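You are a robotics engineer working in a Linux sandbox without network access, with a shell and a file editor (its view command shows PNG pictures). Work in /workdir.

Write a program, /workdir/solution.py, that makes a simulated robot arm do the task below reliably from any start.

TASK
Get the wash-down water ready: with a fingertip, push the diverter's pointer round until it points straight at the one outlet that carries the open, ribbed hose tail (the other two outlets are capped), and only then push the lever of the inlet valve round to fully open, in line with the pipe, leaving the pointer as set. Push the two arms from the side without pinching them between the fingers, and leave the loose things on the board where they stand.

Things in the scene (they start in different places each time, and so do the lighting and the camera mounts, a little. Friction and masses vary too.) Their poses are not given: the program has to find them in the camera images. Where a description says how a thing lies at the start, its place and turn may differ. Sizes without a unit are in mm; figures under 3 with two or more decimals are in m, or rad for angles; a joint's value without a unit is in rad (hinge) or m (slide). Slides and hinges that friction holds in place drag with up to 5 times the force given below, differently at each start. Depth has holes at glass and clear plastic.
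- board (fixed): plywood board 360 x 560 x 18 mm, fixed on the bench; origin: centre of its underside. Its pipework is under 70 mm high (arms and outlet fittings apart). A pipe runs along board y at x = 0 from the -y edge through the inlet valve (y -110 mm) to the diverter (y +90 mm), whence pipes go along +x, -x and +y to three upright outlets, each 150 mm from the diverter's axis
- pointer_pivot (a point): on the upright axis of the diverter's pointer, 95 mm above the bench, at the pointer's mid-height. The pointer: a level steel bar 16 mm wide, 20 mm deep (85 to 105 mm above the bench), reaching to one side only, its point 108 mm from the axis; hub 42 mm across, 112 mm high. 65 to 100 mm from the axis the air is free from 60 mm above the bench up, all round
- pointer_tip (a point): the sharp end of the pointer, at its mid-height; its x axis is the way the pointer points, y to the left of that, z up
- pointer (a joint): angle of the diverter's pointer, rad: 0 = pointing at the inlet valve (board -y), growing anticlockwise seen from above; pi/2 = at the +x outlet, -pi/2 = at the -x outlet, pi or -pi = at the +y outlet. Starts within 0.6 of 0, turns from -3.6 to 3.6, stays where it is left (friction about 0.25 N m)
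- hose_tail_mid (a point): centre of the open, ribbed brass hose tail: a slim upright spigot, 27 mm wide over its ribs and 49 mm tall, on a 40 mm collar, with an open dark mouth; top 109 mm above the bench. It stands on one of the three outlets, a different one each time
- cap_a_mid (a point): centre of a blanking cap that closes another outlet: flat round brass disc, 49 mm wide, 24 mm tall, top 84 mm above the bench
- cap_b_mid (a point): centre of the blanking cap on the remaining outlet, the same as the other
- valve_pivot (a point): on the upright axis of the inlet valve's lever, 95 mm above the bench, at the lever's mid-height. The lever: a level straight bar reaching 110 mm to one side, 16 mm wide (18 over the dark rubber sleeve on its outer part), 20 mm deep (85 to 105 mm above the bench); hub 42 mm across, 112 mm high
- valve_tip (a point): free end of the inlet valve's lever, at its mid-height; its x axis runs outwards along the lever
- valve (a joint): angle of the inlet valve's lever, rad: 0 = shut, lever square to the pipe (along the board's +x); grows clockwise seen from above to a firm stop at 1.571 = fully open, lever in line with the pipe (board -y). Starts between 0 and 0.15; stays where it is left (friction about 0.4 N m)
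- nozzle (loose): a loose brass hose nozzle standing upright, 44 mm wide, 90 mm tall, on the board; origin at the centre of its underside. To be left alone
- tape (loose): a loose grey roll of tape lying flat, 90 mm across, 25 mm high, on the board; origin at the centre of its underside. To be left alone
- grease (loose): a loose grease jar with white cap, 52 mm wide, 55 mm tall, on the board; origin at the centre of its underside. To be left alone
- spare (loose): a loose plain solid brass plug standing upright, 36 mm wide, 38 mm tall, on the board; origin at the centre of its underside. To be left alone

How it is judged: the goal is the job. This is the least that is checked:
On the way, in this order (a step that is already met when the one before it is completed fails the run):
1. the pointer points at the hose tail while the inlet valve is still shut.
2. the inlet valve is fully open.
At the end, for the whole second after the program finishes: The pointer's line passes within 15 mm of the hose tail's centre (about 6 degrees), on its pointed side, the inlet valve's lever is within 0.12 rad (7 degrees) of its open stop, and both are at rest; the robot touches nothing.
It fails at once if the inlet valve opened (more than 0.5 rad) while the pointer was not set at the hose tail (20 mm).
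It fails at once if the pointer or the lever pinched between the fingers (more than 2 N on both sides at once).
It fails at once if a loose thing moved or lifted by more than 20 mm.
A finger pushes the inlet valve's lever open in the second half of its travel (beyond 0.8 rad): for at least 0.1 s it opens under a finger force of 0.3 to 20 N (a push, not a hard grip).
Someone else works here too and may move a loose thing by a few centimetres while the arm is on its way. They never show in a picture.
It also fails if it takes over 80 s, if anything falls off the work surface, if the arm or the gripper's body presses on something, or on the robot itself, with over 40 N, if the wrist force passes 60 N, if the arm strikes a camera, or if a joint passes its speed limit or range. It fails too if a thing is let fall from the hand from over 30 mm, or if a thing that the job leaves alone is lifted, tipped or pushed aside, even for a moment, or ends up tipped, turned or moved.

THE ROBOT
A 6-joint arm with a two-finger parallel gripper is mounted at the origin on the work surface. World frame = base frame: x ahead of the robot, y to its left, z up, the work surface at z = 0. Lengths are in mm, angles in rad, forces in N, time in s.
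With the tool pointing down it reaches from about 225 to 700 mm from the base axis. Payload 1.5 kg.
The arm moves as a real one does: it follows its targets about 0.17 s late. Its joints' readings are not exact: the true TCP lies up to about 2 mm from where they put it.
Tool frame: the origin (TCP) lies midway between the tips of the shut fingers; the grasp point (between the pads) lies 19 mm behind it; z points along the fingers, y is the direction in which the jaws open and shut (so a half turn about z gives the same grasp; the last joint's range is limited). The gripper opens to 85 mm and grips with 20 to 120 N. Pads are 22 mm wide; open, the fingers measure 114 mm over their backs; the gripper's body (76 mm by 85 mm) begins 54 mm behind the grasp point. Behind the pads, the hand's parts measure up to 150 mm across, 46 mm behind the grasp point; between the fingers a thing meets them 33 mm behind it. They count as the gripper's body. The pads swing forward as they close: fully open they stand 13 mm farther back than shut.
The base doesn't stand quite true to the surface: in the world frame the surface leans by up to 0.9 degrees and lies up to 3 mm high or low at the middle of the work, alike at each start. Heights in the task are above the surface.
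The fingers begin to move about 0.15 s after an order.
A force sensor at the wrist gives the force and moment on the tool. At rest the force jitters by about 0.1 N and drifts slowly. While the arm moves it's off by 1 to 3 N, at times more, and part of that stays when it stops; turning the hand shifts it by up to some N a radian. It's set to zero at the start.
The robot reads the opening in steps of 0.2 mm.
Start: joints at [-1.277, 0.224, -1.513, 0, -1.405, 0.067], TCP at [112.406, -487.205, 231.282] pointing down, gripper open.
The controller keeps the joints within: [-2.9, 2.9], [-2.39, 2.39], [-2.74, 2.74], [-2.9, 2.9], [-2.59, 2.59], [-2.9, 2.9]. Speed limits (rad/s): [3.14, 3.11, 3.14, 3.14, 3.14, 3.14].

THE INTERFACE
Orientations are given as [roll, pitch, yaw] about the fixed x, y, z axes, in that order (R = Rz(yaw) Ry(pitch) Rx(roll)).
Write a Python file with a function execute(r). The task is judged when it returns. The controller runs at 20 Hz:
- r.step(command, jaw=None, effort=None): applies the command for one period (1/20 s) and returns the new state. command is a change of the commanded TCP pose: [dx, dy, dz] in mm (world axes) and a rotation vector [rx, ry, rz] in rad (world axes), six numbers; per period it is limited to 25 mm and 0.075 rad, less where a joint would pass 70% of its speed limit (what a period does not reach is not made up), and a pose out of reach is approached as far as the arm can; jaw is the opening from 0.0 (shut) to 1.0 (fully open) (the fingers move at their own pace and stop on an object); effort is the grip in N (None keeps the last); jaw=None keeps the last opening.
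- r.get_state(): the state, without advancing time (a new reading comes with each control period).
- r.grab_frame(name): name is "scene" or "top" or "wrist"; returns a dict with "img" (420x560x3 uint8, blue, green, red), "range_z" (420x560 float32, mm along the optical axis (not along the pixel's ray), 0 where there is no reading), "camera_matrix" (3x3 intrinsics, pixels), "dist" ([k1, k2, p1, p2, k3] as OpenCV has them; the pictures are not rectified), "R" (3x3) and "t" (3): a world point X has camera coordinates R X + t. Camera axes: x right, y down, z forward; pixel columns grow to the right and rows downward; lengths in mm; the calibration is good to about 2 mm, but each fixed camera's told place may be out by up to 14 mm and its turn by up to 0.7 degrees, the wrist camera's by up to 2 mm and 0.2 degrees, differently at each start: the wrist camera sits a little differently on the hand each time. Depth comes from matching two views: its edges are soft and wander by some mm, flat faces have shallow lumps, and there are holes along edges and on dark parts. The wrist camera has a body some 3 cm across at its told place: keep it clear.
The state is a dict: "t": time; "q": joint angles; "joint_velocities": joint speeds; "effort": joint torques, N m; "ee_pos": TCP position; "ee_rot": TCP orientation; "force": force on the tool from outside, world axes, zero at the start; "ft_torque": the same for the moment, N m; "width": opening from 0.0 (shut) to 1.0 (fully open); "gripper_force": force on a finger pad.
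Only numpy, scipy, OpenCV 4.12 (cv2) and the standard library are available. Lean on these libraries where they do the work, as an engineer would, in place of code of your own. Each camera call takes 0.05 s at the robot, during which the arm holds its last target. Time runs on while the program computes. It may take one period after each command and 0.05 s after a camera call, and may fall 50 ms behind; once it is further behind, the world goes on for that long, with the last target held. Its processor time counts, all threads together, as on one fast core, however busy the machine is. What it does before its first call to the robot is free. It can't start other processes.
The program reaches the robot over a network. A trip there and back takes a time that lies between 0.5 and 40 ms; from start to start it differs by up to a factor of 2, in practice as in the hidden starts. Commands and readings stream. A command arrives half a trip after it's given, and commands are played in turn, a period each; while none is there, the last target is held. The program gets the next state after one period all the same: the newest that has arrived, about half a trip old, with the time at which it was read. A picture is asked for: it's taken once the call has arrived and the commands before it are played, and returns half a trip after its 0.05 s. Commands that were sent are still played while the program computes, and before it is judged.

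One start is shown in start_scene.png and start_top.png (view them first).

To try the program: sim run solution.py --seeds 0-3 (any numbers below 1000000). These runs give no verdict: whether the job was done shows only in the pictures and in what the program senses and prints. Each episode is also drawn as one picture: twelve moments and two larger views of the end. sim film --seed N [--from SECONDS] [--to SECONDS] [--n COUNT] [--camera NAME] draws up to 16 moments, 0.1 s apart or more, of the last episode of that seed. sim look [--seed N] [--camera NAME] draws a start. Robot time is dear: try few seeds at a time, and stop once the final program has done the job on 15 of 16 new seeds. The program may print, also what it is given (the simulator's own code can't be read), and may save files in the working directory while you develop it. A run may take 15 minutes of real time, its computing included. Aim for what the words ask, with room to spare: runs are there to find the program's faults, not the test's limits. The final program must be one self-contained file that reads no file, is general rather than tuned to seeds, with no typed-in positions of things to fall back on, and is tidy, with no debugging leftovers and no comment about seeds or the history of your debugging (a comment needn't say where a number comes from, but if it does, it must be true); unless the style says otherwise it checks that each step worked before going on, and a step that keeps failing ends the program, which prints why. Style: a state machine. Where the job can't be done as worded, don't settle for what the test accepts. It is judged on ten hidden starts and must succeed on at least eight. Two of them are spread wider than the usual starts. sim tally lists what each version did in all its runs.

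View /workdir/start_scene.png

View /workdir/start_top.png

```bash
cd /workdir; ls -la; sim --help; python3 -V; nproc
```

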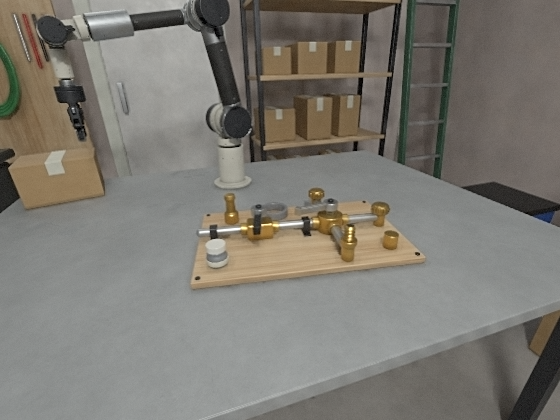

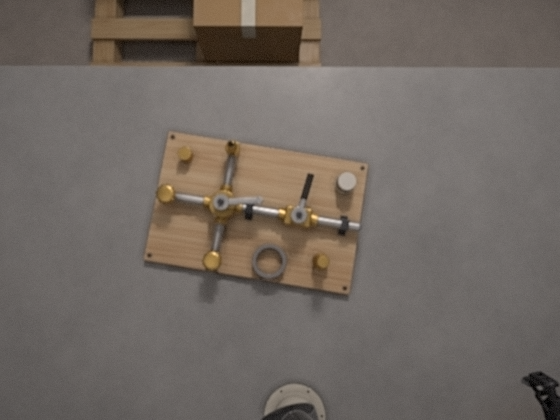

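```text
total 596
drwxr-xr-x  3 agent agent   4096 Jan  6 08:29 .
drwxr-xr-x 23 root  root    4096 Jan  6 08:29 ..
drwxr-xr-x  2 agent agent   4096 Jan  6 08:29 pics
-rw-r--r--  1 agent agent 310320 Jan  1  1970 start_scene.png
-rw-r--r--  1 agent agent 285549 Jan  1  1970 start_top.png
usage: sim [-h] {run,look,film,tally} ...

positional arguments:
  {run,look,film,tally}

options:
  -h, --help            show this help message and exit
Python 3.13.15
4
```

```bash
cd /workdir; sim run --help; sim look --help; sim film --help; sim tally; for s in 1 2 3 4 5 6; do sim look --seed $s --camera top; done; ls pics
```

```text
usage: sim run [-h] [--seeds SEEDS] [--film] program

positional arguments:
  program

options:
  -h, --help     show this help message and exit
  --seeds SEEDS
  --film
usage: sim look [-h] [--seed SEED] [--camera CAMERA]

options:
  -h, --help       show this help message and exit
  --seed SEED
  --camera CAMERA
usage: sim film [-h] [--seed SEED] [--from START] [--to STOP] [--n N]
                [--camera CAMERA]

options:
  -h, --help       show this help message and exit
  --seed SEED
  --from START
  --to STOP
  --n N
  --camera CAMERA
no runs yet
picture: /workdir/pics/look_1.png
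picture: /workdir/pics/look_2.png
picture: /workdir/pics/look_3.png
picture: /workdir/pics/look_4.png
picture: /workdir/pics/look_5.png
picture: /workdir/pics/look_6.png
look_1.png
look_2.png
look_3.png
look_4.png
look_5.png
look_6.png
```

```bash
cd /workdir; for s in 7 8 9 10 11 12; do sim look --seed $s --camera top >/dev/null; done; python3 -c "
import cv2,numpy as np
I=[cv2.imread(f'pics/look_{i}.png') for i in range(1,13)];print(I[0].shape)
I=[cv2.resize(i,(560,420)) for i in I]
cv2.imwrite('m.png',np.vstack([np.hstack(I[k*3:k*3+3]) for k in range(4)]))"
```

View /workdir/m.png

```text
(420, 560, 3)
```

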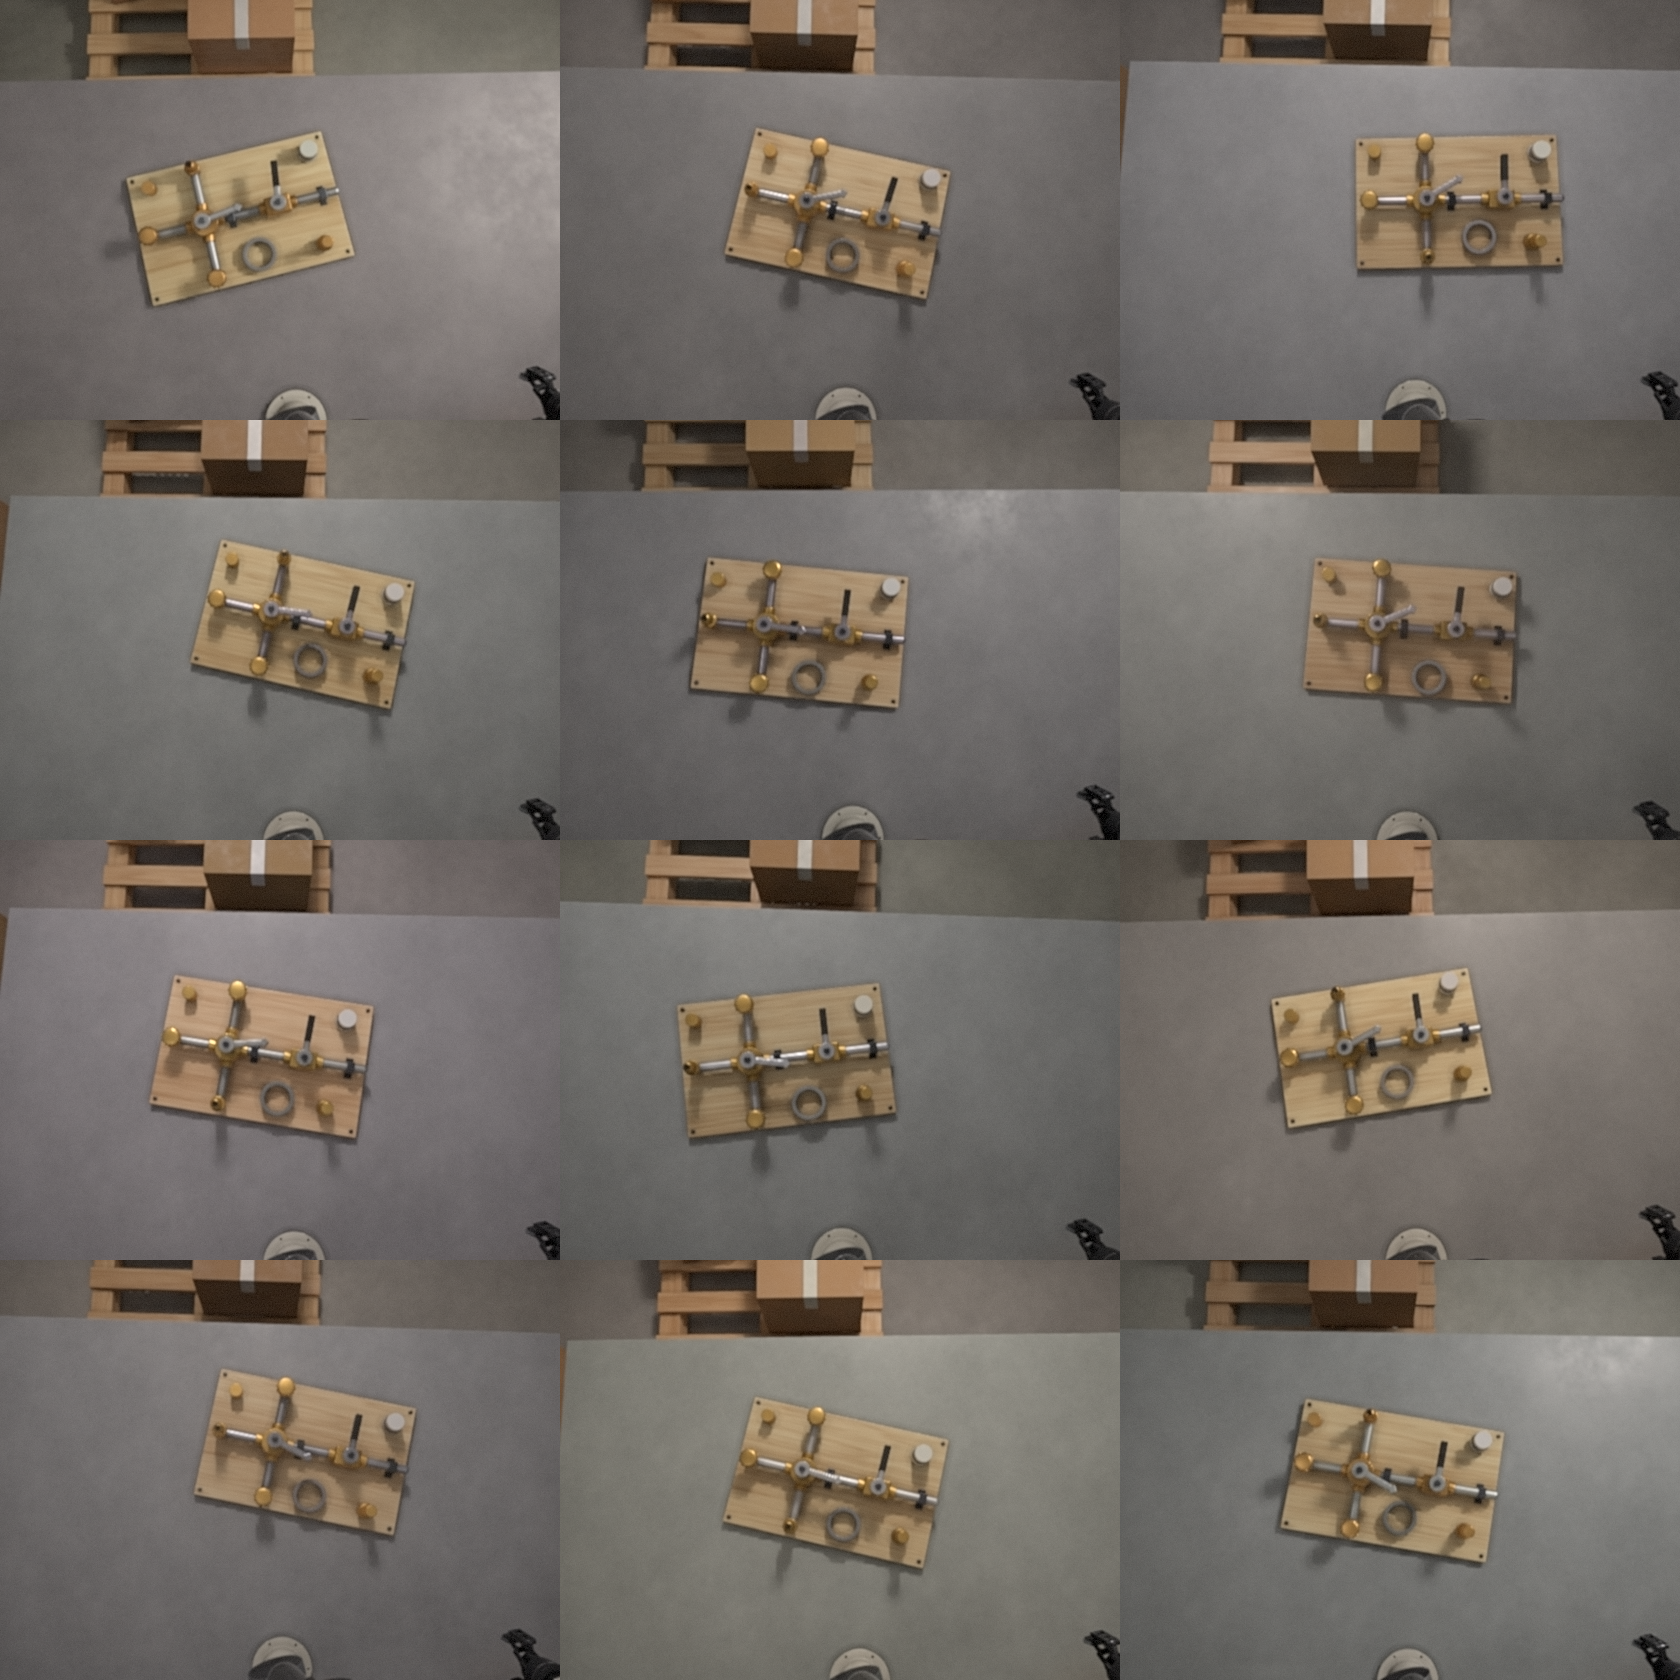

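```bash
cd /workdir; mkdir -p d; cat > probe.py <<'E'
import numpy as np, pickle, time
from scipy.spatial.transform import Rotation as Ro
def execute(r):
    s=r.get_state(); print(s)
    out={}
    for n in("top","scene","wrist"): out[n]=r.grab_frame(n)
    p=np.array(s['ee_pos'],float); R=Ro.from_euler('xyz',s['ee_rot'])
    def go(P,yaw,jaw=0.):
        nonlocal p,R
        Rg=Ro.from_euler('xyz',[np.pi,0,yaw]); d=np.array(P)-p; w=(Rg*R.inv()).as_rotvec()
        n=int(max(np.linalg.norm(d)/12,np.linalg.norm(w)/.04,4))+1
        for i in range(n): r.step(list(d/n)+list(w/n),jaw=jaw)
        p=np.array(P,float);R=Rg
        for i in range(12): s=r.step([0]*6)
        print(P,yaw,np.round(s['ee_pos'],1),np.round(s['ee_rot'],3),np.round(s['q'],2),np.round(s['force'],1))
        return s
    y0=s['ee_rot'][2]
    go([400,-250,300],y0+.6)
    for i,(P,y) in enumerate([([450,0,300],1.3),([450,0,220],1.3),([450,100,170],1.3),([450,-100,170],1.3)]):
        s=go(P,y0+y); out[f'w{i}']=r.grab_frame('wrist'); out[f's{i}']=s
    out['scene2']=r.grab_frame('scene')
    pickle.dump(out,open(f'd/p{int(time.time()*10)}.pk','wb'))
E
sim run probe.py --seeds 1; ls d
cat > v.py <<'E'
import pickle,glob,cv2,numpy as np
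np.set_printoptions(precision=3,suppress=True)
o=pickle.load(open(sorted(glob.glob('d/p*'))[-1],'rb'))
rows=[]
for k in ['top','w0','w1','w2','w3']:
    f=o[k];R=np.array(f['R']);t=np.array(f['t']);K=np.array(f['camera_matrix'])
    print(k,K.ravel(),f['dist'],-R.T@t,R)
    u,v=np.meshgrid(np.arange(560.),np.arange(420.))
    n=cv2.undistortPoints(np.stack([u,v],-1).reshape(-1,1,2),K,np.array(f['dist'])).reshape(420,560,2)
    z=f['range_z'];X=(np.dstack([n*z[...,None],z])-t)@R
    h=cv2.applyColorMap(np.clip((X[...,2]+10)*255/135,0,255).astype(np.uint8),cv2.COLORMAP_TURBO);h[z==0]=0
    rows.append(np.hstack([f['img'],h]))
cv2.imwrite('m.png',np.vstack(rows))
E
python3 v.py
```

View /workdir/m.png

```text
seed 1: ran (9.38 s)
  peaks (forces smoothed over 0.04 s; joint_speed as a share of its limit): {'wrist_N': 1.64, 'joint_speed': 0.17}
  printed:
    {'t': 0.0, 'q': array([-1.27738783e+00,  2.24363727e-01, -1.51387196e+00,  1.15991237e-04,
           -1.40459639e+00,  6.66011100e-02]), 'joint_velocities': array([-0.00031539,  0.00013009, -0.00054443, -0.00054238,  0.00109423,
            0.00057377]), 'effort': array([-1.91344077e-01, -1.82830459e+01,  1.26789650e+01, -6.32014849e-01,
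            1.41495300e-02,  3.10289955e-02]), 'ee_pos': array([ 112.3668005 , -486.93372817,  230.71364491]), 'ee_rot': array([-3.14156102e+00,  1.24428918e-03, -1.34400818e+00]), 'force': array([0., 0., 0.]), 'ft_torque': array([0.00749983, 0.0049996 , 0.00282602]), 'gripper_force': 0.0, 'width': 0.9990632318501169}
    [400, -250, 300] -0.7440081801833817 [ 399.6 -250.5  300.5] [-3.141e+00 -1.000e-03 -7.450e-01] [-0.49  0.13 -1.46  0.   -1.55  0.26] [-0.1  0.4 -0.1]
    [450, 0, 300] -0.044008180183381596 [449.5  -0.7 300.6] [-3.142  0.    -0.045] [ 0.07  0.06 -1.53  0.   -1.55  0.12] [0.1 0.7 0. ]
    [450, 0, 220] -0.044008180183381596 [ 4.506e+02 -2.000e-01  2.213e+02] [-3.141e+00 -3.000e-03 -4.400e-02] [ 0.07  0.09 -1.69  0.   -1.36  0.12] [0.2 0.4 0.2]
    [450, 100, 170] -0.044008180183381596 [450.2  99.3 170.9] [ 3.141e+00 -2.000e-03 -4.400e-02] [ 0.29  0.16 -1.74 -0.   -1.25  0.33] [ 0.1  0.6 -0.1]
    [450, -100, 170] -0.044008180183381596 [450.4 -99.8 170.3] [ 3.141e+00 -3.000e-03 -4.200e-02] [-0.15  0.16 -1.74 -0.   -1.24 -0.1 ] [0.1 0.5 0.1]
seed 1 drawn, picture: /workdir/pics/film_1_1.png
1 run
p17992243343.pk
top [447.148   0.    272.59    0.    447.148 208.94    0.      0.      1.   ] [-0.005  0.     0.     0.     0.   ] [ 371.824   62.56  1232.476] [[-0.02  -1.    -0.006]
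 [-0.989  0.02  -0.144]
 [ 0.144  0.003 -0.99 ]]
w0 [380.613   0.    279.096   0.    380.613 207.565   0.      0.      1.   ] [-0.102  0.     0.     0.     0.   ] [520.267   9.752 443.118] [[-0.044 -0.999  0.001]
 [-0.96   0.043  0.275]
 [-0.275  0.012 -0.961]]
w1 [380.613   0.    279.096   0.    380.613 207.565   0.      0.      1.   ] [-0.102  0.     0.     0.     0.   ] [520.866  10.247 363.987] [[-0.043 -0.999  0.   ]
 [-0.961  0.042  0.273]
 [-0.272  0.012 -0.962]]
w2 [380.613   0.    279.096   0.    380.613 207.565   0.      0.      1.   ] [-0.102  0.     0.     0.     0.   ] [520.675 109.774 313.597] [[-0.044 -0.999  0.001]
 [-0.961  0.042  0.273]
 [-0.273  0.011 -0.962]]
w3 [380.613   0.    279.096   0.    380.613 207.565   0.      0.      1.   ] [-0.102  0.     0.     0.     0.   ] [520.632 -89.11  313.14 ] [[-0.042 -0.999  0.002]
 [-0.961  0.04   0.273]
 [-0.273  0.01  -0.962]]
```

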